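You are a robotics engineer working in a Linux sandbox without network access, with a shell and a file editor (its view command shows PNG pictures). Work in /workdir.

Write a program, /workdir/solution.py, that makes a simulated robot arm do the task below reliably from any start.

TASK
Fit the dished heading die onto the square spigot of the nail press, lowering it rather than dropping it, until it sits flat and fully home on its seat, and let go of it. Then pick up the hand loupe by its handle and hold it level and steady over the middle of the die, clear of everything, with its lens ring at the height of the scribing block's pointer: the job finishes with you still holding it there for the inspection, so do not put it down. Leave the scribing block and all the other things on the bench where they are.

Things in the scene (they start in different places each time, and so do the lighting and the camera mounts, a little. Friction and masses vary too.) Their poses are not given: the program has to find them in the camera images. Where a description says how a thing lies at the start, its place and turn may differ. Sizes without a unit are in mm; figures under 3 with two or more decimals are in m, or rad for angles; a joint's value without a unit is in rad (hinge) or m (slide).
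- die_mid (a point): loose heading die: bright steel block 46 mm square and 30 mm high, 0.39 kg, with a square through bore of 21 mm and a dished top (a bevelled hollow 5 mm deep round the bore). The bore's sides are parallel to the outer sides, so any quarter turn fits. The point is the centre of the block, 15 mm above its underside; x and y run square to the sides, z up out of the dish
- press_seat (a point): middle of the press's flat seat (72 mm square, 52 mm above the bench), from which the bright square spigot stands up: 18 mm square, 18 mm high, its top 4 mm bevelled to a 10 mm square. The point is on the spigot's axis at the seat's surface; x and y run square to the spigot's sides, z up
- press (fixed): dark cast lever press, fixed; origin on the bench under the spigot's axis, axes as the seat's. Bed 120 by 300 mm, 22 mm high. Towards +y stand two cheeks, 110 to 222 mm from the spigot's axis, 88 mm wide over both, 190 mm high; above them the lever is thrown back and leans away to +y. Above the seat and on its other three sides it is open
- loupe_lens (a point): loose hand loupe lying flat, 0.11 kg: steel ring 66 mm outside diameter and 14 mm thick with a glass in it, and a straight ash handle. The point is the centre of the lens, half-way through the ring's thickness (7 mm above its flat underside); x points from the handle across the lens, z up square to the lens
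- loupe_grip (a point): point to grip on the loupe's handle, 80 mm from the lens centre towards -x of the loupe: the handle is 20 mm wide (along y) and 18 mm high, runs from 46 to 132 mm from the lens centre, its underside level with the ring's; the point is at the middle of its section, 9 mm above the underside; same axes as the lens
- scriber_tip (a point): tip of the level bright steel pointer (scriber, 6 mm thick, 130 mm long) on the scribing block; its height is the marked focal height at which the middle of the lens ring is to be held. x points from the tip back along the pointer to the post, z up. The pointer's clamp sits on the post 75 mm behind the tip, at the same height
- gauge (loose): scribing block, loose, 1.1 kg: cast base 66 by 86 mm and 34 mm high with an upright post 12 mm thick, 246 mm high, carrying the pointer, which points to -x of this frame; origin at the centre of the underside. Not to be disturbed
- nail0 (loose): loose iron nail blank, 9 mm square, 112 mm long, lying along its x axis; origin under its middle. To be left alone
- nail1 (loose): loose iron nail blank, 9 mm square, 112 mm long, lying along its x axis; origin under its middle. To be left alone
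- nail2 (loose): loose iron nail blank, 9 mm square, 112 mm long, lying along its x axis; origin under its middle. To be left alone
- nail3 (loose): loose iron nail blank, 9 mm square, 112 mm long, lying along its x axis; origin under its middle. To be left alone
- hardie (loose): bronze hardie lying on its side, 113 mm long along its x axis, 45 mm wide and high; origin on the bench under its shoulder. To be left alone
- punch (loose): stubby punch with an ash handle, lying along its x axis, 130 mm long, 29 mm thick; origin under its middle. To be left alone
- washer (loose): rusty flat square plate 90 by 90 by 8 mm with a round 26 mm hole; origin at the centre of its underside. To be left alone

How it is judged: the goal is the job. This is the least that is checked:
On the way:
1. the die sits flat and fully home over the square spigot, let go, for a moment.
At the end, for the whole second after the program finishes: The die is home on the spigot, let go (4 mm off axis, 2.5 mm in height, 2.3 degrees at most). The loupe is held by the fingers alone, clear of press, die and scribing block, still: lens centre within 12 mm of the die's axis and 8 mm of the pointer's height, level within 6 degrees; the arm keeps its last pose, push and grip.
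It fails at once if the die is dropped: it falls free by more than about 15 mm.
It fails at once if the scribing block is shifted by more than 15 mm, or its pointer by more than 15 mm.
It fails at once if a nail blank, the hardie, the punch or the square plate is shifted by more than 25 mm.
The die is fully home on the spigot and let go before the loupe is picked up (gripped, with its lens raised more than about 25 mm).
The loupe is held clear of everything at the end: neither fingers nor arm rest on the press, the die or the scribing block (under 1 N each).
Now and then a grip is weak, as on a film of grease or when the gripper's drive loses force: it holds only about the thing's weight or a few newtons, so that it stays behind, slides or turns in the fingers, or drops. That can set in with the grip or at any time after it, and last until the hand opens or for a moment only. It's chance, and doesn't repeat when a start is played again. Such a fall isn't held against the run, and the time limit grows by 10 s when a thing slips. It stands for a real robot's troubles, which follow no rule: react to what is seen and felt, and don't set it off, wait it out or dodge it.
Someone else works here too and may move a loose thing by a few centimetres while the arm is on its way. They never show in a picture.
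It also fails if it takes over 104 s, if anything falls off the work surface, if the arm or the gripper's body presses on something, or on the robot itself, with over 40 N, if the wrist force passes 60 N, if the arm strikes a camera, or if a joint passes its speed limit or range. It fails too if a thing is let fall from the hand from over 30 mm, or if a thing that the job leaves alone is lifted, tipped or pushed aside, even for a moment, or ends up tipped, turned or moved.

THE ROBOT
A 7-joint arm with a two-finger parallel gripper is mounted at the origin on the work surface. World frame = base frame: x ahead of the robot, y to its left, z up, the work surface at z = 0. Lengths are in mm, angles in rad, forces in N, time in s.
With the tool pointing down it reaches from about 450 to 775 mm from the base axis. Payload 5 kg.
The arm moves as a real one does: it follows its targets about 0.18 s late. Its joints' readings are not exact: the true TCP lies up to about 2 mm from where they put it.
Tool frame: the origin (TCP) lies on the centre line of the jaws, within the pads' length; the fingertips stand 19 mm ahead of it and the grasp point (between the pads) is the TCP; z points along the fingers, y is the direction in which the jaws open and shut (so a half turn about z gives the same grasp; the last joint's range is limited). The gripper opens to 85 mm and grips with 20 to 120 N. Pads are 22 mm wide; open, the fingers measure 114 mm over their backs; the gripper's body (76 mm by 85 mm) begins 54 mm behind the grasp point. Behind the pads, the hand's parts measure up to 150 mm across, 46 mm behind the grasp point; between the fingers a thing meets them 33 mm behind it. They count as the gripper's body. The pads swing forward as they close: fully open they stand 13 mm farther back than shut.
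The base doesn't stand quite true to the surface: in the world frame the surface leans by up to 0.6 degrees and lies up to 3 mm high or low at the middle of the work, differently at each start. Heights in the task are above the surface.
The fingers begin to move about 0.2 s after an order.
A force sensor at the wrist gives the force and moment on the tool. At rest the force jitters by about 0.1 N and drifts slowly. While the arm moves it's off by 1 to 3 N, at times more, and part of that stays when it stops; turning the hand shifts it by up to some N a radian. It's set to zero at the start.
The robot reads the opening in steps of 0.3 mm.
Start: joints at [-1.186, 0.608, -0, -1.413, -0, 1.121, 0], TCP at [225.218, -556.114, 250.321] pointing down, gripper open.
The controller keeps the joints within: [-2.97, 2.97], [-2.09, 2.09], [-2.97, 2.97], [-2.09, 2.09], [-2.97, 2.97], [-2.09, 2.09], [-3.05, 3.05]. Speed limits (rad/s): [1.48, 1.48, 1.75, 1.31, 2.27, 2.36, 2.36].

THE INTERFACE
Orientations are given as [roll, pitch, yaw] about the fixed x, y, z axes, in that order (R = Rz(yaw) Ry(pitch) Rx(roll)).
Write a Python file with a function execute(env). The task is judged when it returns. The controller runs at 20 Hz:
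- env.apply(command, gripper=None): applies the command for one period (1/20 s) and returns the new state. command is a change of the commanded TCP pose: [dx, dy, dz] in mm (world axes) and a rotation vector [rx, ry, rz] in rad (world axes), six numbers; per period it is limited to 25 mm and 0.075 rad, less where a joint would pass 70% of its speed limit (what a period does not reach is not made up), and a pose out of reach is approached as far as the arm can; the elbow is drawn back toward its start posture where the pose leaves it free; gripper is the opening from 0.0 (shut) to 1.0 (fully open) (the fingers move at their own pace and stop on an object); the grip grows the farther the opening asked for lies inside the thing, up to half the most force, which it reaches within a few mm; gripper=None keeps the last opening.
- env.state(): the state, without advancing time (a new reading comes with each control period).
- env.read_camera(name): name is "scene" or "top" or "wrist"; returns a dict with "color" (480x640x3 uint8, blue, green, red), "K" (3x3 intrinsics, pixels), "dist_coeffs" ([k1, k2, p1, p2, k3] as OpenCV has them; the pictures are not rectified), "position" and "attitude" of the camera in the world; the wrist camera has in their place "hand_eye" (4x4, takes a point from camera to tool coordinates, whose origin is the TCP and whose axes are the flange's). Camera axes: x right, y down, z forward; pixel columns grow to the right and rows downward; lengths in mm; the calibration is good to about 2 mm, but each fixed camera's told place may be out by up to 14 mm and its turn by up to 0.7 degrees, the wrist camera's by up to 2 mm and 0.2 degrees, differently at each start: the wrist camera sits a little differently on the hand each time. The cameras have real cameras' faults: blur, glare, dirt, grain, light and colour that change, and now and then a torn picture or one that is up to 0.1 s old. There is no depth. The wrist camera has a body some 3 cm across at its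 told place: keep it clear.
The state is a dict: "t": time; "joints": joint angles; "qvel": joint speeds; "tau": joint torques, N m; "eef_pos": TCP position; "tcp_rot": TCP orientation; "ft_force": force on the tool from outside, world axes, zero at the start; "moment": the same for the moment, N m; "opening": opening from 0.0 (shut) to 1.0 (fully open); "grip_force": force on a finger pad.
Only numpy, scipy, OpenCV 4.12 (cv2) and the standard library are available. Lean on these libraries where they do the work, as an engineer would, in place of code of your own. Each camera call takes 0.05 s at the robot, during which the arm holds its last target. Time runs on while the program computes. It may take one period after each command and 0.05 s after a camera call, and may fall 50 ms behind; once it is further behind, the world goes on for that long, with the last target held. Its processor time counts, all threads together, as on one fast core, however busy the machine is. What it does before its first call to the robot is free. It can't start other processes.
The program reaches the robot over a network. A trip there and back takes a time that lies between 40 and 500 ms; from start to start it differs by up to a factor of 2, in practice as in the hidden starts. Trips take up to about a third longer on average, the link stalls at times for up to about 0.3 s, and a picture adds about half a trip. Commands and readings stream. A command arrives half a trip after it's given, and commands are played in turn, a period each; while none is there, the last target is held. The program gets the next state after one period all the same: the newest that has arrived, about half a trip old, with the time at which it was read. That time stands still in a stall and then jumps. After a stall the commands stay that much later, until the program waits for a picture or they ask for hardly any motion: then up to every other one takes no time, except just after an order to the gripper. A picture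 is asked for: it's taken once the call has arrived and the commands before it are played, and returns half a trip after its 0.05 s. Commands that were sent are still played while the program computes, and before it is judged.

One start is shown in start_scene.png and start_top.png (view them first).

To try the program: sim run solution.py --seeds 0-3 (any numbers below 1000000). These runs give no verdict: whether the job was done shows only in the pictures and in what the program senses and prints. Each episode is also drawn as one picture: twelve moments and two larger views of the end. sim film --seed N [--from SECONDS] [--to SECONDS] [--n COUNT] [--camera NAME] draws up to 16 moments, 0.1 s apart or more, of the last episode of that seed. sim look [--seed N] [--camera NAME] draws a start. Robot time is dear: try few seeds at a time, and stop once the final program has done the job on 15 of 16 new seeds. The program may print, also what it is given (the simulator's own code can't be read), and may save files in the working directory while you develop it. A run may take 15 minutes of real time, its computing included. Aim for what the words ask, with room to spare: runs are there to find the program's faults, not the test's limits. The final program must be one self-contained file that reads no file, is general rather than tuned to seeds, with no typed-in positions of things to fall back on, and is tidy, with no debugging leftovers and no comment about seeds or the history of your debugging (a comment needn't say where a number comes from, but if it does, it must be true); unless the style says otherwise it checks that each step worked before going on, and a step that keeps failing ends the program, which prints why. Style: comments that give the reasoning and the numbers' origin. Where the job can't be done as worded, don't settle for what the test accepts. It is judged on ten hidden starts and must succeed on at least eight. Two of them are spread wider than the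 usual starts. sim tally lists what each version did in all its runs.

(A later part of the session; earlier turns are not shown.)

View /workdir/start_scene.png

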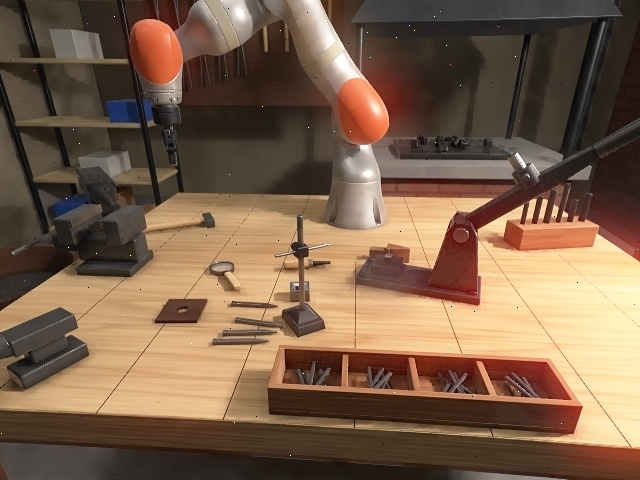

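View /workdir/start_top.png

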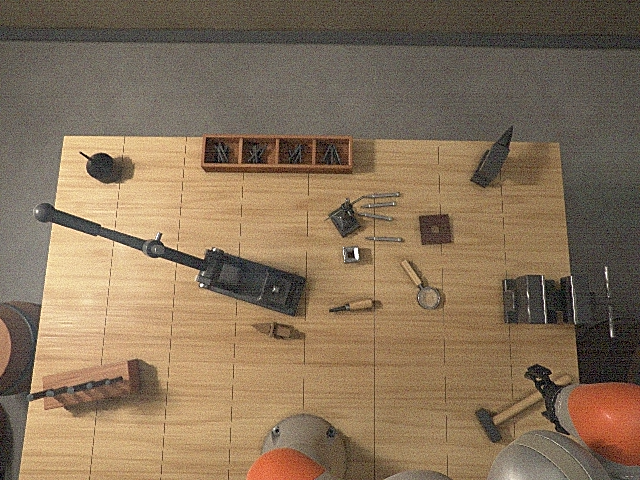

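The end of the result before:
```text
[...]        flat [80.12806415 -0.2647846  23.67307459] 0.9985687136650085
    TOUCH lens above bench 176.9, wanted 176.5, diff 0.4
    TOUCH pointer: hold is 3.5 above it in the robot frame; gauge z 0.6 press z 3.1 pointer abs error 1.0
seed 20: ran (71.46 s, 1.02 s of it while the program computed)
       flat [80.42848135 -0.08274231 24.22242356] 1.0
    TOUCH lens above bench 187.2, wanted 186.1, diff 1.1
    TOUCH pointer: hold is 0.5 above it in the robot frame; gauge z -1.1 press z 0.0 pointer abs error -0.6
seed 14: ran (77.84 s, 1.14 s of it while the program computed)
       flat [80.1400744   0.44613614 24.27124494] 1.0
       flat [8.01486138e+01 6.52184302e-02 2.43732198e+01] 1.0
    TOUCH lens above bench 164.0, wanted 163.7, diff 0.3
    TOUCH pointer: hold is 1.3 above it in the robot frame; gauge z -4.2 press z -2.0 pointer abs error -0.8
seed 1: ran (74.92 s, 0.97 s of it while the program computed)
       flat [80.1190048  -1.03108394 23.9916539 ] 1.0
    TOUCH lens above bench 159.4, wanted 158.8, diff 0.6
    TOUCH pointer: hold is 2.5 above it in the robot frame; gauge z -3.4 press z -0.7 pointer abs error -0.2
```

```bash
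cd /workdir; cp solution.py dev/solution_debug.py; sed -i '/#DBG/d' solution.py; python3 -m pyflakes solution.py; awk 'length>120{print FILENAME": "FNR}' solution.py; sed -n '100,330p' solution.py
```

```bash
cd /workdir; sed -n '400,1000p' solution.py
```

```text

    def hide_hand(self, gap):
        """Hide palm, pads and links; the sizes were matched to the hand's outline in pictures."""
        tip, half = 19 - 13 * (gap / 85) ** 2, gap / 2
        parts = [corners((-14, 14), (-45, 45), (-54, -70))]
        for s in (-1, 1):
            parts += [np.vstack([corners((-12, 12), (s * half, s * (half + 9)), (tip + 1, tip - 38)),
                                 corners((-14, 14), (s * half, s * (half + 28)), (tip - 42,))]),
                      np.vstack([corners((-19, 19), (s * (half - 2), s * (half + 28)), (tip - 38,)),
                                 corners((-19, 19), (s * 10, s * 75), (-68,))])]
        for part in parts:
            self.hide(carry(self.tool, part))


def sample(image, uv):
    flat = uv.reshape(len(uv), -1, 2).astype(np.float32)
    return cv2.remap(image, flat, None, cv2.INTER_LINEAR).reshape(uv.shape[:-1])


# -------------------------------------------------------------------------------- edge models

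# What lies on the left of an edge, seen from above: something greyer, something brighter,
# either of the two, or just something different in brightness.
GREY, BRIGHT, STEEL, ANY = range(4)
STEPS = (np.arange(5) + 0.5) / 5  # a piece of edge is averaged over five points against grain
CLEAR_EDGE = 0.3                  # contrast at which a piece counts in full


def line(a, b, kind, pieces):
    a, b = np.array(a, float), np.array(b, float)
    along = np.tile((b - a) / np.linalg.norm(b - a), (5, 1))
    return [(a + np.outer((i + STEPS) / pieces, b - a), along, kind) for i in range(pieces)]


def rectangle(hx, hy, z, kind, pieces, hole=False):
    c = [(hx, -hy, z), (hx, hy, z), (-hx, hy, z), (-hx, -hy, z)][::-1 if hole else 1]
    return [piece for i in range(4) for piece in line(c[i - 1], c[i], kind, pieces)]


def circle(r, z, kind, pieces):
    arcs = [2 * np.pi * (i + STEPS) / pieces for i in range(pieces)]
    return [(np.c_[r * np.cos(a), r * np.sin(a), np.full(5, z)],
             np.c_[-np.sin(a), np.cos(a), np.zeros(5)], kind) for a in arcs]


def strip(x0, x1, half, z, kind, pieces):
    return (line((x0, -half, z), (x1, -half, z), kind, pieces)
            + line((x1, half, z), (x0, half, z), kind, pieces))


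class Model:
    """Pieces of edge in a thing's frame, whose origin is on its underside."""

    def __init__(self, *edges, in_hand=False):
        self.points, self.along, self.kind = (np.array(c) for c in zip(*sum(edges, [])))
        self.in_hand = in_hand  # its edges run along the pads, so the hand's mask is not used


# Sizes are the task's, less the chamfers; those it does not give were measured in pictures.
HANDLE_EDGES = strip(-128, -52, 9.5, 14, ANY, 5)
BED_EDGES = (line((-58, 100, 21), (-58, -68.3, 21), GREY, 8) + line((-58, -68.3, 21), (58, -68.3, 21), GREY, 6)
             + line((58, -68.3, 21), (58, 100, 21), GREY, 8))
BORE_EDGES = rectangle(10.3, 10.3, 25, STEEL, 2, hole=True)
RIM_EDGES = rectangle(22.8, 22.8, 30, STEEL, 4)
SEAT_EDGES = rectangle(34.8, 34.8, 52, ANY, 3) + rectangle(9, 9, 66, BRIGHT, 2)
DIE = Model(RIM_EDGES, BORE_EDGES)
# In the hand the pads hide a sliver of two sides, and the face towards the camera shows.
HELD_DIE = Model(rectangle(22.7, 22.4, 30, STEEL, 4), BORE_EDGES, line((22.7, -22, 0.7), (22.7, 22, 0.7), ANY, 4),
                 *(line((22.7, y, 2), (22.7, y, 28), ANY, 2) for y in (-22.7, 22.7)), in_hand=True)
RING = Model(circle(32.35, 13, GREY, 16))
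HANDLE = Model(HANDLE_EDGES, strip(-45, -35, 6, 10, GREY, 1))
LOUPE = Model(circle(32.35, 13, GREY, 16), HANDLE_EDGES)
HELD_LOUPE = Model(circle(32.35, 13, STEEL, 16))
BED = Model(BED_EDGES)
PRESS = Model(BED_EDGES, SEAT_EDGES)
SPIGOT = Model(rectangle(9, 9, 66, BRIGHT, 3))
BASE = Model(rectangle(30.5, 40.5, 19, GREY, 4))
POST_TOP = Model(circle(5.8, 245.5, STEEL, 8))
POINTER = Model(strip(-54, -16, 2.8, 0, GREY, 4), strip(16, 54, 2.8, 0, GREY, 4))

ON_BENCH = (10, 10, 4, 0, 0, 0.15)  # doubt in x, y, z, roll, pitch, yaw of a thing lying flat


def edge_profiles(model, T, view, reach):
    """Contrast across each piece of edge, at every half pixel up to `reach` from its place."""
    uv = view.project(carry(T, model.points))
    normal = (view.project(carry(T, model.points + model.along)) - uv)[..., ::-1] * [-1, 1]
    normal /= np.linalg.norm(normal, axis=-1, keepdims=True) + 1e-9
    seen = sample(view.inside if model.in_hand else view.free, uv).all(axis=1)
    offsets = np.arange(-reach - 1.5, reach + 1.6, 0.5)
    at = uv[:, :, None] + normal[:, :, None] * offsets[:, None]
    grey, light = (p[:, :-6] - p[:, 6:] for p in (sample(view.grey, at).mean(axis=1),
                                                  2 * sample(view.light, at).mean(axis=1)))
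    contrast = np.choose(model.kind[:, None], [grey, light, np.maximum(grey, light), np.abs(light)])
    return uv[:, 2], normal[:, 2], seen, offsets[3:-3], contrast


def support(model, T, views):
    """The share of the model's visible edges that the pictures bear out (0 if few are visible)."""
    profiles = [edge_profiles(model, T, view, 1) for view in views]
    contrast = np.concatenate([c[seen].max(axis=1) for _, _, seen, _, c in profiles])
    if len(contrast) < 0.5 * len(model.kind):
        return 0.0
    return float(np.clip(contrast / CLEAR_EDGE, 0, 1).mean())


def fit(model, start, views, doubt, reaches=(8, 4, 2)):
    """Pull a pose onto the pictures' edges, searching ever nearer. A doubt of 0 fixes that axis."""
    doubt = np.array(doubt, float)
    free = doubt > 0

    def pose(x):
        d = np.zeros(6)
        d[free] = x * doubt[free]
        return start @ frame(d[:3], d[5], d[4], d[3])

    def residuals(x, found, scale):
        points = carry(pose(x), model.points[:, 2])
        miss = np.concatenate([weight * ((view.project(points) * normal).sum(axis=1) - place)
                               for view, normal, place, weight in found])
        # Cauchy loss on the edges only (hidden or mistaken ones fade out), 0.7 px being usual.
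        return np.r_[np.sign(miss) * scale * np.sqrt(np.log1p((miss / scale) ** 2)) / 0.7, x]

    x = np.zeros(free.sum())
    for reach in reaches:
        found = []
        for view in views:
            uv, normal, seen, offsets, contrast = edge_profiles(model, pose(x), view, reach)
            best = np.argmax(contrast * np.exp(-0.5 * (offsets / reach) ** 2), axis=1)
            top = contrast[np.arange(len(best)), best]
            peak = np.maximum(contrast - 0.6 * top[:, None], 0) * (abs(offsets - offsets[best, None]) <= 1.5)
            place = (uv * normal).sum(axis=1) + peak @ offsets / (peak.sum(axis=1) + 1e-9)
            found.append((view, normal, place, np.clip(top / CLEAR_EDGE, 0, 1) * seen))
        x = least_squares(residuals, x, args=(found, reach / 4), method='lm', xtol=1e-3, ftol=1e-3).x
    return pose(x)


def best_of(model, poses, views, least=0.0):
    scores = [support(model, T, views) for T in poses]
    return poses[np.argmax(scores)] if scores and max(scores) >= least else None


# ------------------------------------------------------------------------------ finding things

CELL = 3.0
GRID = np.dstack(np.meshgrid(np.arange(280, 900, CELL), np.arange(-560, 560, CELL)))
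IN_REACH = np.linalg.norm(GRID, axis=2) < 865  # the arm's 775 mm and the loupe's length from grip to lens


def candidates(model, views, degrees, count, channel='grey'):
    """Rough poses: the model's outline is correlated with a plan of the bench made from the views."""
    ground = np.dstack([GRID, np.full(GRID.shape[:2], model.points[0, 0, 2])])
    total, seen = np.zeros((2, *GRID.shape[:2]), np.float32)
    for view in views:
        uv = view.project(ground)
        free = sample(view.free, uv)
        image = getattr(view, channel)
        total += free * (sample(image, uv) - np.median(image[:300:8, ::8]))
        seen += free
    plan = cv2.GaussianBlur(total / np.maximum(seen, 1), (0, 0), 0.7)
    points = model.points.reshape(-1, 3)
    outward = np.cross(model.along.reshape(-1, 3), [0, 0, 1])
    half = int(np.linalg.norm(points[:, :2], axis=1).max() / CELL) + 4
    best, best_yaw = np.full(plan.shape, -1.0), np.zeros(plan.shape)
    for yaw in np.radians(degrees):
        kernel = np.zeros((2 * half + 1,) * 2, np.float32)
        for side in (-1, 1):
            p = np.rint(carry(frame(yaw=yaw), points + 3.5 * side * outward) / CELL).astype(int) + half
            np.add.at(kernel, (p[:, 1], p[:, 0]), -side / len(points))
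        score = cv2.filter2D(plan, -1, kernel, borderType=cv2.BORDER_CONSTANT)
        best_yaw[score > best] = yaw
        best = np.maximum(best, score)
    peaks = (best == maximum_filter(best, 9)) & (best > 0.1) & IN_REACH
    return [frame((*GRID[peaks][i], 0), best_yaw[peaks][i]) for i in np.argsort(-best[peaks])[:count]]


def find_die(views):
    """Glare can wash the colour out, hence the second search. True matches score 0.9 and more."""
    for channel in ('grey', 'light'):
        rough = candidates(DIE, views, range(0, 90, 10), 8, channel)
        die = best_of(DIE, [fit(DIE, T, views, ON_BENCH) for T in rough], views, 0.84)
        if die is not None:
            return fit(DIE, die, views, ON_BENCH, (3, 2))
    return None


def dish_is_up(die, view):
    """The bore begins 5 mm below the rim on the dished side, level with it on the other."""
    rim = fit(Model(RIM_EDGES), die, [view], ON_BENCH, (3, 2))
    bore = fit(Model(BORE_EDGES), rim, [view], (0, 0, 4, 0, 0, 0), (8, 4, 2))
    return bore[2, 3] - rim[2, 3] < 3


def find_loupe(views):
    poses = []
    for T in candidates(RING, views, [0], 3):
        T = fit(RING, T, views, (10, 10, 4, 0, 0, 0))
        if support(RING, T, views) > 0.65:
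            T = best_of(HANDLE, [T @ frame(yaw=a) for a in np.radians(range(0, 360, 2))], views)
            if support(HANDLE, T, views) > 0.45:
                poses.append(fit(LOUPE, T, views, ON_BENCH, (4, 2)))
    return best_of(LOUPE, poses, views, 0.78)


def find_press(views):
    rough = candidates(BED, views, range(-90, 90, 4), 4)
    poses = [fit(PRESS, fit(BED, T, views, ON_BENCH), views, ON_BENCH, (4, 2)) for T in rough]
    return best_of(PRESS, poses, views, 0.65)


def measure_spigot(press, view):
    """The press's frame from one close view, centred on the spigot itself; None if it is unclear.

    The bed's sides slope, and where one faces the camera its foot would be taken for its top.
    """
    press = fit(PRESS, press, [view], ON_BENCH, (16, 8, 4))
    eye = relative(press, view.eye)[:3, 3]
    model = Model([e for e in BED_EDGES if np.cross(e[1][0], [0, 0, 1]) @ (eye - e[0][0]) < -25], SEAT_EDGES)
    press = fit(model, press, [view], ON_BENCH, (5, 3, 2))
    spigot = fit(SPIGOT, press, [view], (1, 1, 0, 0, 0, 0), (4, 2))
    return spigot if min(support(model, press, [view]), support(SPIGOT, spigot, [view])) > 0.55 else None


def find_gauge(views):
    """Post and clamp hide part of the base, so the bar is low; measuring the pointer confirms it."""
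    rough = candidates(BASE, views, range(0, 180, 8), 5)
    return best_of(BASE, [fit(BASE, T, views, (10, 10, 0, 0, 0, 0.15)) for T in rough], views, 0.55)


def triangulate(model, T, z, views, doubt):
    """By how much a feature at height z in frame T really lies higher, from two views apart along T's y.
```

```text


def backed_off(pose, distance):
    return shifted(pose, -distance * pose_frame(pose)[:3, 2])


def rotations(poses):
    return Rotation.from_euler('xyz', np.c_[np.full(len(poses), np.pi), poses[:, 4], poses[:, 3]]).as_matrix()


def joints(poses):
    """Joint angles with the elbow upright, which is where the controller draws it."""
    R = rotations(poses)
    wrist = poses[:, :3] - WRIST_TO_TCP * R[:, :, 2] - [0, 0, SHOULDER]
    span = np.linalg.norm(wrist, axis=1)
    bend = np.arccos(np.clip((span**2 - UPPER_ARM**2 - FOREARM**2) / (2 * UPPER_ARM * FOREARM), -1, 1))
    q1 = np.arctan2(wrist[:, 1], wrist[:, 0])
    q2 = np.arccos(wrist[:, 2] / span) - np.arctan2(FOREARM * np.sin(bend), UPPER_ARM + FOREARM * np.cos(bend))
    M = Rotation.from_euler('ZY', np.c_[q1, q2 + bend]).inv().as_matrix() @ R
    q7 = q1 - poses[:, 3]
    q7 += wrap(np.arctan2(-M[:, 2, 1], M[:, 2, 0]) - q7)
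    return np.c_[q1, q2, 0 * q1, -bend, np.arctan2(M[:, 1, 2], M[:, 0, 2]), np.arccos(M[:, 2, 2]), q7]


def reachable(poses):
    """Inside the joints' ranges and away from a straight elbow or wrist."""
    q = joints(poses)
    return (abs(q) < JOINT_RANGE - 0.04).all() and (q[:, 3] < -0.3).all() and (q[:, 5] > 0.25).all()


def hand_spheres(gap):
    """Spheres (x, y, z, radius in the tool frame) round body, flange, wrist, camera and fingers."""
    spheres = [(0, 0, -90, 45), (0, 0, -130, 45), (0, 0, -175, 53), (0, 0, -210, 56), (0, 0, -275, 80),
               (*CAMERA, 24), (50, 7, -130, 24)]
    for s in (-1, 1):
        spheres += [(0, s * (gap / 2 + 3), 5, 12), (0, s * (gap / 2 + 6), -17, 14),
                    (0, s * (gap / 2 + 13), -42, 21), (0, s * (gap / 4 + 24), -68, 22)]
    return np.array(spheres, float)


def box(T, xs, ys, zs):
    low, high = np.array([xs, ys, zs], float).T
    return np.linalg.inv(T @ frame((low + high) / 2)), (high - low) / 2


def clearance(poses, spheres, boxes):
    centres = np.einsum('pij,sj->psi', rotations(poses), spheres[:, :3]) + poses[:, None, :3]
    gaps = [np.linalg.norm(np.maximum(abs(carry(to_box, centres)) - half, 0), axis=-1) - spheres[:, 3]
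            for to_box, half in boxes]
    return np.min(gaps, initial=np.inf)


def routes(start, goal):
    """Ways from start to goal, shortest first: straight, higher up, or drawn in towards the base."""
    ways = [[start, goal]]
    for z in (0, 130, 200, 330):
        for pull in (0, 40, 80, 140):
            low = [shifted(p, np.r_[-pull * p[:2] / np.linalg.norm(p[:2]), 0]) for p in (start, goal)]
            a, b = (raised(p, max(z - p[2], 0)) for p in low)
            ways += [[start, *via, goal] for via in ([a], [b], [(a + b) / 2], [a, b], [low[0], a, b, low[1]])]
    return sorted(ways, key=lambda w: np.linalg.norm(np.diff(w, axis=0)[:, :3], axis=1).sum() + 40 * len(w))


# ------------------------------------------------------------------------------------- the arm

PERIOD = 0.05


class Arm:
    """Keeps track of the commanded pose, as the controller takes only changes of it."""

    def __init__(self, env):
        self.env = env
        self.state = env.state()
        self.sent = tool_frame(self.state)
        self.pose = hand_pose(self.sent[:3, 3], yaw_of(self.sent))

    @property
    def time(self):
        return self.state['t']

    @property
    def gap(self):
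        return 85 * self.state['opening']

    @property
    def force(self):
        return np.array(self.state['ft_force'])

    @property
    def measured(self):
        T = tool_frame(self.state)
        return np.r_[T[:3, 3], self.pose[3] + wrap(yaw_of(T) - self.pose[3]), pitch_of(T)]

    def step(self, pose=None, gripper=None):
        if pose is not None:
            self.pose = pose
        T = pose_frame(self.pose)
        turn = Rotation.from_matrix(T[:3, :3] @ self.sent[:3, :3].T).as_rotvec()
        self.state = self.env.apply(np.r_[T[:3, 3] - self.sent[:3, 3], turn], gripper)
        self.sent = T

    def wait(self, seconds):
        for _ in range(round(seconds / PERIOD)):
            self.step()

    def move(self, goal, speed=400, stop=lambda: False):
        """Go straight, easing in and out; False if `stop` cut it short.

        The peak rate is 1.5 times the mean. It is kept below the controller's limits (1.5 rad/s,
        70% of joint speed), since what they cut off is lost, and to 1.2 m/s^2.
        """
        start, change = self.pose, goal - self.pose
        length = np.linalg.norm(change[:3])
        if abs(change).max() < 1e-6:
            return True
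        rates = abs(np.diff(joints(np.linspace(start, goal, 11)), axis=0)).max(axis=0) * 10
        seconds = max(1.5 * length / speed, 1.5 * np.linalg.norm(change[3:]) / 1.35,
                      1.5 * (rates / (0.6 * JOINT_SPEED)).max(), np.sqrt(6 * length / 1200))
        for u in np.linspace(0, 1, int(seconds / PERIOD) + 3)[1:]:
            self.step(start + change * u * u * (3 - 2 * u))
            if stop():
                return False
        return True

    def advance(self, goal, speed):
        """Move in among things; on meeting one, go back at once and return False."""
        start, rest = self.pose, self.force
        if self.move(goal, speed, lambda: np.linalg.norm(self.force - rest) > 12):
            return True
        self.move(start)
        return False

    def creep(self, floor, lead, rest):
        """Sink to height `floor`; stop early and return the force if one is felt, else None.

        The command never runs more than `lead` ahead of the last reading. The arm gives about
        1 mm to 35 N (measured against the bench), so this bounds the force however slow the link.
        """
        deadline = self.time + 16
        while self.measured[2] > floor + 0.2 and self.time < deadline:
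            if np.linalg.norm(self.force - rest) > 4.5:
                return self.force - rest
            z = max(floor, self.measured[2] - lead, self.pose[2] - lead / 4)
            self.step(raised(self.pose, min(z - self.pose[2], 0)))
        return None

    def off_target(self):
        distance, angle = apart(tool_frame(self.state), self.sent)
        return max(distance, 150 * angle)

    def look(self, settle=0.4):
        """A picture from rest, so that neither the link's delay nor a stale frame matters."""
        self.wait(settle)
        for _ in range(4):
            shot = self.env.read_camera('wrist')
            self.state = self.env.state()
            # Joints 1, 3 and 5 go on turning for a while as the elbow drifts back.
            if self.off_target() < 0.3 or abs(np.array(self.state['qvel'])[[1, 3, 5, 6]]).max() < 0.015:
                break
            self.wait(0.15)
        view = View(shot, self.state)
        if self.off_target() > 1 and np.linalg.norm(self.force) < 8:  # a move was cut short: make it up
            goal, self.pose, self.sent = self.pose, self.measured, tool_frame(self.state)
            self.move(goal)
        return view

    def open_to(self, gap):
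        self.step(gripper=gap / 85)

    def work_fingers(self, gap):
        """Change the opening at 40 mm/s, to spare the impact, and wait until the fingers stop."""
        first = last = self.gap
        for order in np.linspace(first, gap, int(abs(gap - first) / 2) + 2)[1:]:
            self.open_to(order)
        start = since = self.time
        while self.time < start + 2.5:
            self.step()
            if abs(self.gap - last) > 0.4 or abs(self.gap - first) < 1:
                since, last = self.time, self.gap
            elif self.time > since + 0.15:
                return


# ------------------------------------------------------------------------------------- the job

SEAT, SPIGOT_TOP = 52, 70
DIE_WIDTH, HANDLE_WIDTH = 46, 20
# The fingertips, 17 to 19 ahead of the TCP, stay 8 above the die's underside and 4 above the bench
# at the handle. The jaws open 8 wider than the thing on each side, to fit in between its neighbours.
DIE_GRIP, LOUPE_GRIP = np.array([0, 0, 25.0]), np.array([-80, 0, 23.0])
DIE_GAP, LOUPE_GAP = DIE_WIDTH + 16, HANDLE_WIDTH + 16
LENS = np.array([0, 0, 7.0])
ROOM = 25       # clearance sought from press and scribing block
TRIES = 5
TIME_LIMIT = 104
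# From these poses the camera looks straight down on 840 by 420 mm. Three cover the usual reach
# and the rest its margins. The fingertips pass 140 mm above the scribing block's post.
SURVEY = [np.array([x, y, z, 0, -0.28]) for x, y, z in (
    (490, -250, 410), (490, -30, 410), (490, 190, 410),
    (640, 100, 380), (620, -200, 380), (400, -400, 440), (440, -100, 470))]
NOTHING = np.zeros((0, 4))


class Job:
    def __init__(self, env):
        self.arm = Arm(env)
        self.press = self.gauge = self.height = self.die = self.loupe = None
        self.views = []       # the survey's pictures
        self.load = NOTHING   # spheres round the thing carried
        self.turn = None      # the quarter turn in which the hand works at the press
        self.die_home = False

    def say(self, text):
        print(f'{self.arm.time:5.1f} s  {text}')

    # ---- getting about

    def obstacles(self):
        boxes = []
        if self.press is not None:
            P = self.press
            top, half = (SEAT + 30, 23) if self.die_home else (SPIGOT_TOP, 9)
            boxes += [box(P, (-60, 60), (-70, 230), (0, 28)), box(P, (-36, 36), (-36, 36), (0, SEAT)),
                      box(P, (-half, half), (-half, half), (0, top)), box(P, (-50, 50), (110, 222), (0, 195)),
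                      box(P @ frame((0, 166, 160), roll=0.65), (-35, 35), (0, 700), (-40, 60))]  # lever
        if self.gauge is not None:
            # Tip and clamp knob are allowed for on both sides, so the block's half turn is moot.
            G = self.gauge
            low, high = (80, 230) if self.height is None else (self.height, self.height)
            boxes += [box(G, (-33, 33), (-43, 43), (0, 20)), box(G, (-20, 20), (-25, 25), (0, 34)),
                      box(G, (-6, 6), (-6, 6), (0, 246)), box(G, (-75, 75), (-3, 3), (low - 3, high + 3)),
                      box(G, (-14, 14), (-28, 28), (low - 14, high + 14))]
        return boxes

    def room(self, path, gap, load=NOTHING, boxes=None):
        """The least clearance along a path; -inf if the arm cannot follow it."""
        poses = np.vstack([np.linspace(a, b, 3 + int(np.linalg.norm(b - a) / 15 + abs(b[3] - a[3]) * 6))
                           for a, b in zip(path, path[1:])])
        if not reachable(poses):
            return -np.inf
        return clearance(poses, np.vstack([hand_spheres(gap), load]), boxes or self.obstacles())

    def travel(self, goal, gap, stop=lambda: False):
        """Take the shortest roomy way. Both ends must be above the loose things on the bench."""
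        start, boxes = self.arm.pose, self.obstacles()
        wanted = max(5, min(ROOM, *(self.room([p, p], gap, self.load, boxes) - 2 for p in (start, goal))))
        most, best = -np.inf, None
        for way in routes(start, goal):
            room = self.room(way, gap, self.load, boxes)
            if room > most:
                most, best = room, way
            if room >= wanted:
                break
        if most < 3:
            raise Failure('there is no clear way to the next pose')
        return all(self.arm.move(pose, stop=stop) for pose in best[1:])

    def look_from(self, pose):
        self.travel(pose, self.arm.gap)
        return self.arm.look()

    def search(self, find, name):
        """Look from one survey pose after another, nearest first, until the thing shows."""
        for pose in sorted(SURVEY, key=lambda p: np.linalg.norm(p[:2] - self.arm.pose[:2])):
            found = find([self.look_from(pose)])
            if found is not None:
                return found
        raise Failure(f'the {name} is not to be seen where it could be picked up or used')

    def locate(self, find, name):
        found = find(self.views)
        return self.search(find, name) if found is None else found

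    # ---- survey

    def gauge_view(self, back, side):
        """Look at the scribing block from `back` towards the robot and `side` across the pointer."""
        post, across = self.gauge[:2, 3], self.gauge[:2, 1] * np.sign(self.gauge[1, 1])
        for more in (0, 40, 80, 120):
            eye = np.r_[post - [back + more, 0] + side * across, 480]
            eye[0] = max(eye[0], 530)  # nearer in, the elbow is at its stop
            pitch = min(-np.arctan2(post[0] - eye[0], eye[2] - 150), -0.2)
            pose = np.r_[eye - carry(frame(pitch=pitch), CAMERA * [1, -1, -1]), 0, pitch]
            if reachable(pose[None]):
                break
        return self.look_from(pose)

    def measure_gauge(self):
        """Find the scribing block and triangulate its pointer from two places 200 mm apart."""
        for back, extra in zip((80, 120, 50), SURVEY[3:]):
            self.gauge = find_gauge(self.views)
            if self.gauge is not None:
                pair = [self.gauge_view(back, side) for side in (100, -100)]
                self.views += pair
                base = fit(BASE, self.gauge, self.views, (5, 5, 0, 0, 0, 0.1), (4, 2))
                self.gauge, self.height = pointer_height(base, pair)
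                if self.height is not None:
                    return
            self.views.append(self.look_from(extra))
        raise Failure("the height of the scribing block's pointer could not be measured")

    def survey(self):
        self.views = [self.look_from(pose) for pose in SURVEY[:3]]
        self.press = self.locate(find_press, 'press')
        self.measure_gauge()
        self.die = self.locate(find_die, 'die')
        self.loupe = self.locate(find_loupe, 'loupe')
        self.say(f'all found; the pointer is {self.height:.1f} mm above the bench')

    # ---- picking up

    def reach_for(self, name, thing, model, find, plan, gap):
        """Bring the open fingers round a thing; return its frame, the hand's pose and the last view.

        It may have been moved meanwhile. So it is found afresh from 90 mm off, where the view is
        wide, and confirmed from 35 mm, the last place where the fingertips are still above it.
        """
        arm, views, turned = self.arm, self.views, False
        arm.open_to(gap)
        for _ in range(TRIES):
            grasp, thing = plan(thing, views)
            self.travel(backed_off(grasp, 90), gap)
            views = [arm.look()]
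            thing = find(views)
            if thing is None and self.room([arm.pose, backed_off(grasp, 190)], gap) > 10:
                views = [self.look_from(backed_off(grasp, 190))]
                thing = find(views)
            if thing is None:
                thing = self.search(find, name)
                continue
            before = grasp
            grasp, thing = plan(thing, views)
            if abs(grasp[3] - before[3]) > 1 and not turned:
                turned = True
                continue  # a large turn of the hand shifts what it sees by some mm: look again
            self.travel(backed_off(grasp, 60), gap)
            arm.move(backed_off(grasp, 35), 150)
            view = arm.look()
            near = fit(model, thing, [view], ON_BENCH, (12, 6, 3, 2))
            if support(model, near, [view]) > 0.75 and apart(near, thing)[0] < 10:
                tool = near @ relative(thing, pose_frame(grasp))
                grasp = np.r_[tool[:3, 3], grasp[3:]]
                if arm.advance(grasp, 70):
                    return near, grasp, view
            self.say(f'the {name} is not where it was')
            arm.move(backed_off(grasp, 90))
        raise Failure(f'the fingers could not be brought round the {name}')

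    def lost(self, width):
        return self.arm.gap < width - 7

    def firm(self):
        """The pads press with 60 N when all is well."""
        return self.arm.state['grip_force'] > 35

    # ---- the die

    def home_pose(self, held, turn):
        """The hand's pose with the die home."""
        tool = self.press @ frame((0, 0, SEAT), turn * np.pi / 2) @ np.linalg.inv(held)
        return hand_pose(tool[:3, 3], yaw_of(tool), pitch_of(tool))

    def best_seating(self, held, yaw_now):
        """Score and number of the quarter turn that leaves most room for least turning."""
        options = []
        for turn in range(4) if self.turn is None else [self.turn]:
            home = self.home_pose(held, turn)
            room = self.room([raised(home, 40), raised(home, 20), backed_off(home, 70)], DIE_GAP)
            options.append((min(room, ROOM) - 2 * abs(home[3] - yaw_now), turn))
        return max(options)

    def plan_die_grasp(self, die, views):
        """Choose among four turns, leaning the hand if pointer or press is in the way.

        The lean is about the jaws' axis, so the pads stay flat on the die, and is kept until the
        die is home. Returns the hand's pose and the die's frame, turned to match it.
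        """
        options = []
        for turn in range(4):
            T = die @ frame(yaw=turn * np.pi / 2)
            crowded = clutter(T, views, 32, 50)
            for pitch in (0, 0.15, -0.15, 0.3, -0.3, 0.42, -0.42, 0.55, 0.68):
                grasp = hand_pose(carry(T, DIE_GRIP), yaw_of(T), pitch)
                room = self.room([grasp, backed_off(grasp, 90)], DIE_GAP)
                if room > 3:
                    seating = self.best_seating(relative(pose_frame(grasp), T), grasp[3])[0]
                    cost = 20 * abs(pitch) + 2 * abs(grasp[3] - self.arm.pose[3]) + 40 * crowded
                    options.append((min(room, ROOM, seating + 5) - cost, grasp, T, room, crowded))
                    if room >= ROOM and pitch == 0:
                        break
        if not options:
            raise Failure('there is no room to grip the die')
        return max(options, key=lambda o: o[0])[1:3]

    def die_in_hand(self, view, held):
        """The die's frame in the tool's, None if it is gone. The jaws let it only slide and pitch.

        One picture tells the pitch only to about 0.03, so a smaller change is not believed.
        """
        if self.lost(DIE_WIDTH):
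            return None

        def fits(T, pitch_doubt):
            return fit(HELD_DIE, T, [view], (4, 2, 4, 0, pitch_doubt, 0.02), (10, 5, 2))

        expected = view.tool @ held
        T = fits(expected, 0.1)
        if support(HELD_DIE, T, [view]) < 0.8:
            slid = [frame((0, 0, -drop)) @ expected @ frame(DIE_GRIP, pitch=pitch) @ frame(-DIE_GRIP)
                    for drop in (0, 5, 10, 15) for pitch in (-0.2, 0, 0.2)]
            T = best_of(HELD_DIE, [fits(S, 0.1) for S in slid], [view], 0.6)
        if T is None:
            return None
        if apart(T, expected)[1] < 0.06:
            expected[:3, 3] = T[:3, 3]
            T = fits(expected, 0)
        return relative(view.tool, T)

    def let_go_of_die(self, pose):
        self.arm.work_fingers(DIE_GAP)
        self.arm.move(backed_off(pose, 70))

    def pick_die(self, has_fallen):
        """Grip the die and lift it; return its frame in the tool's, or None if the grip failed."""
        arm = self.arm
        self.die, grasp, view = self.reach_for('die', self.die, DIE, find_die, self.plan_die_grasp, DIE_GAP)
        if has_fallen and not dish_is_up(self.die, view):
            raise Failure('the die has fallen dish down')
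        arm.work_fingers(DIE_WIDTH - 16)
        gripped = self.die_in_hand(arm.look(0), relative(pose_frame(grasp), self.die))
        if gripped is not None:
            arm.move(raised(grasp, 10), 60)  # a trial lift, too low for a fall to do harm
            held = self.die_in_hand(arm.look(), gripped)
            slid = np.inf if held is None else apart(held, gripped)[0]
            if slid < 2 and self.firm():
                arm.move(backed_off(grasp, 80))
                return held
            arm.move(raised(grasp, min(slid + 3, 10)), 30)
            arm.creep(grasp[2] + min(slid, 7), 0.8, arm.force)
        self.say('the die did not come up firmly')
        self.let_go_of_die(grasp)
        return None

    def sight_spigot(self):
        """Measure the spigot from close by, with the empty hand turned and leant as it will bring the die."""
        grasp, die = self.plan_die_grasp(self.die, self.views)
        held = relative(pose_frame(grasp), die)
        self.turn = self.best_seating(held, grasp[3])[1]
        for distance in (55, 70, 100):
            view = self.look_from(backed_off(self.home_pose(held, self.turn), distance))
            press = measure_spigot(self.press, view)
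            if press is not None:
                self.press = press
                return
        raise Failure('the spigot could not be measured')

    def lower_die(self, home):
        """Feel the way down the spigot to the seat; False if the die is held up above it."""
        arm = self.arm
        arm.move(raised(home, 21), 60)
        arm.wait(0.7)
        rest = arm.force
        for floor, lead in ((3.2, 1.3), (-6, 0.7)):  # the last few mm more gently
            for _ in range(5):
                force = arm.creep(home[2] + floor, lead, rest)
                if force is None:
                    break
                height, side = arm.measured[2] - home[2], np.linalg.norm(force[:2])
                if side < 0.5 * force[2]:
                    arm.move(raised(arm.pose, arm.measured[2] - arm.pose[2]))
                    if height < 5:
                        self.press = frame((0, 0, height)) @ self.press  # touch tells the height best
                    return height < 5
                # Bevel or shank pushes sideways: yield by 1 mm of the bore's 1.5 mm of play.
                arm.move(shifted(arm.pose, np.r_[force[:2] / side, arm.measured[2] + 0.3 - arm.pose[2]]))
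                arm.wait(0.8)
            else:
                return False
        return True  # no seat felt: the die has slid up in the fingers, and the picture must decide

    def seat_die(self, held):
        """Carry the die to the press and lower it home; False if it was lost before it got there.

        It arrives 22 mm above the spigot, which it clears even if it has slid to the fingertips.
        """
        arm = self.arm
        self.load = np.c_[carry(held, corners((-12, 12), (-12, 12), (16,))), np.full(4, 17)]
        arrived = self.travel(raised(self.home_pose(held, self.turn), 40), DIE_WIDTH, lambda: self.lost(DIE_WIDTH))
        self.load = NOTHING
        if not arrived:
            return False
        for _ in range(TRIES):
            seen = self.die_in_hand(arm.look(), held)
            if self.lost(DIE_WIDTH):
                return True
            if seen is None:
                continue
            held, home = seen, self.home_pose(seen, self.turn)
            arm.move(np.r_[home[:2], max(arm.pose[2], home[2] + 24), home[3:]])
            if self.lower_die(home):
                return True
            self.say('the die is held up on the spigot')
            arm.move(raised(home, 30), 100)
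        raise Failure('the die could not be lowered over the spigot')

    def die_is_home(self):
        """Look at the die as left. On the spigot's top, or askew on it, it would stand 14 or more high."""
        for _ in range(2):
            view = self.arm.look()
            seat = self.press @ frame((0, 0, SEAT))
            die = fit(DIE, seat, [view], (3, 3, 4, 0, 0, 0.1))
            if support(DIE, die, [view]) > 0.7 and apart(seat, die)[0] < 5:
                self.die = die
                return True
        return False

    def fit_die(self):
        arm = self.arm
        self.sight_spigot()
        has_fallen = False
        for _ in range(TRIES):
            held = self.pick_die(has_fallen)
            if held is None:
                continue
            if self.seat_die(held):
                self.let_go_of_die(self.home_pose(held, self.turn))
                self.die_home = self.die_is_home()
                if self.die_home:
                    self.say('the die is home and let go')
                    return
            self.say('the die slipped from the fingers')
            has_fallen = True
            arm.open_to(DIE_GAP)
            self.die = self.search(find_die, 'die')
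        raise Failure('the die kept slipping')

    # ---- the loupe

    def plan_loupe_grasp(self, loupe, views):
        """Grip with the camera on the lens's side, where it can watch the ring.

        The last joint lacks 0.15 rad of a half turn each way; there the jaws turn the loupe a little.
        """
        options = []
        for along in (0, 12, -15, -35):
            T = loupe @ frame(LOUPE_GRIP * [1, 1, 0] + [along, 0, 0])
            crowded = clutter(T, views, 18, 36)
            for pitch in (0, 0.2, -0.2, 0.35, -0.35, -0.5):
                # Leant, a pad's corner is lower than its tip was, and the hand stays that much higher.
                grasp = hand_pose(carry(T, [0, 0, LOUPE_GRIP[2] + 6 * abs(pitch)]), yaw_of(T), pitch)
                q7 = joints(grasp[None])[0, 6]
                grasp[3] += q7 - np.clip(q7, -2.98, 2.98)
                room = self.room([grasp, backed_off(grasp, 90)], LOUPE_GAP)
                if room > 3:
                    options.append((min(room, ROOM) - 40 * (crowded + abs(pitch)) - 0.4 * abs(along), grasp))
        if not options:
            raise Failure('there is no room to grip the loupe')
        return max(options, key=lambda o: o[0])[1], loupe

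    def loupe_in_hand(self, view, gripped):
        """The loupe's frame in the tool's, None if it is gone.

        The ring's size in the picture gives its distance. As the lens outweighs the handle, a ring
        that has sunk is taken to have swung about the pads.
        """
        if self.lost(HANDLE_WIDTH):
            return None
        pivot = frame((np.linalg.inv(gripped)[0, 3], 0, 10))
        start = view.tool @ gripped @ pivot

        def swung(angle):
            return start @ frame(pitch=angle) @ np.linalg.inv(pivot)

        def ring_at(T):
            return fit(HELD_LOUPE, T, [view], (5, 2, 5, 0, 0, 0), (12, 6, 2))

        T = ring_at(swung(0))
        if support(HELD_LOUPE, T, [view]) < 0.7:
            T = best_of(HELD_LOUPE, [ring_at(swung(a)) for a in np.arange(0, 1, 0.1)], [view], 0.55)
            if T is None:
                return None
        x, _, z = relative(start, T @ frame((0, 0, 10)))[:3, 3]
        seen = swung(-np.arctan2(z, x))
        seen[:3, 3] += carry(T, LENS) - carry(seen, LENS)
        return relative(view.tool, seen)

    def put_loupe_back(self, grasp):
        """Lay it where it lay. A drooping ring lands first and turns flat as the hand sinks."""
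        arm = self.arm
        if arm.pose[2] > grasp[2] + 30:
            arm.move(raised(arm.pose, 60), 150)
            self.load = np.vstack([self.load, (55, 0, 75, 35)])  # the ring, swung down by 45 degrees
            self.travel(raised(grasp, 150), HANDLE_WIDTH)
            arm.advance(raised(grasp, 14), 100)
            arm.wait(0.5)
        arm.creep(grasp[2] + 5, 1.3, arm.force)
        arm.work_fingers(LOUPE_GAP)
        arm.move(backed_off(grasp, 90))

    def pick_loupe(self):
```

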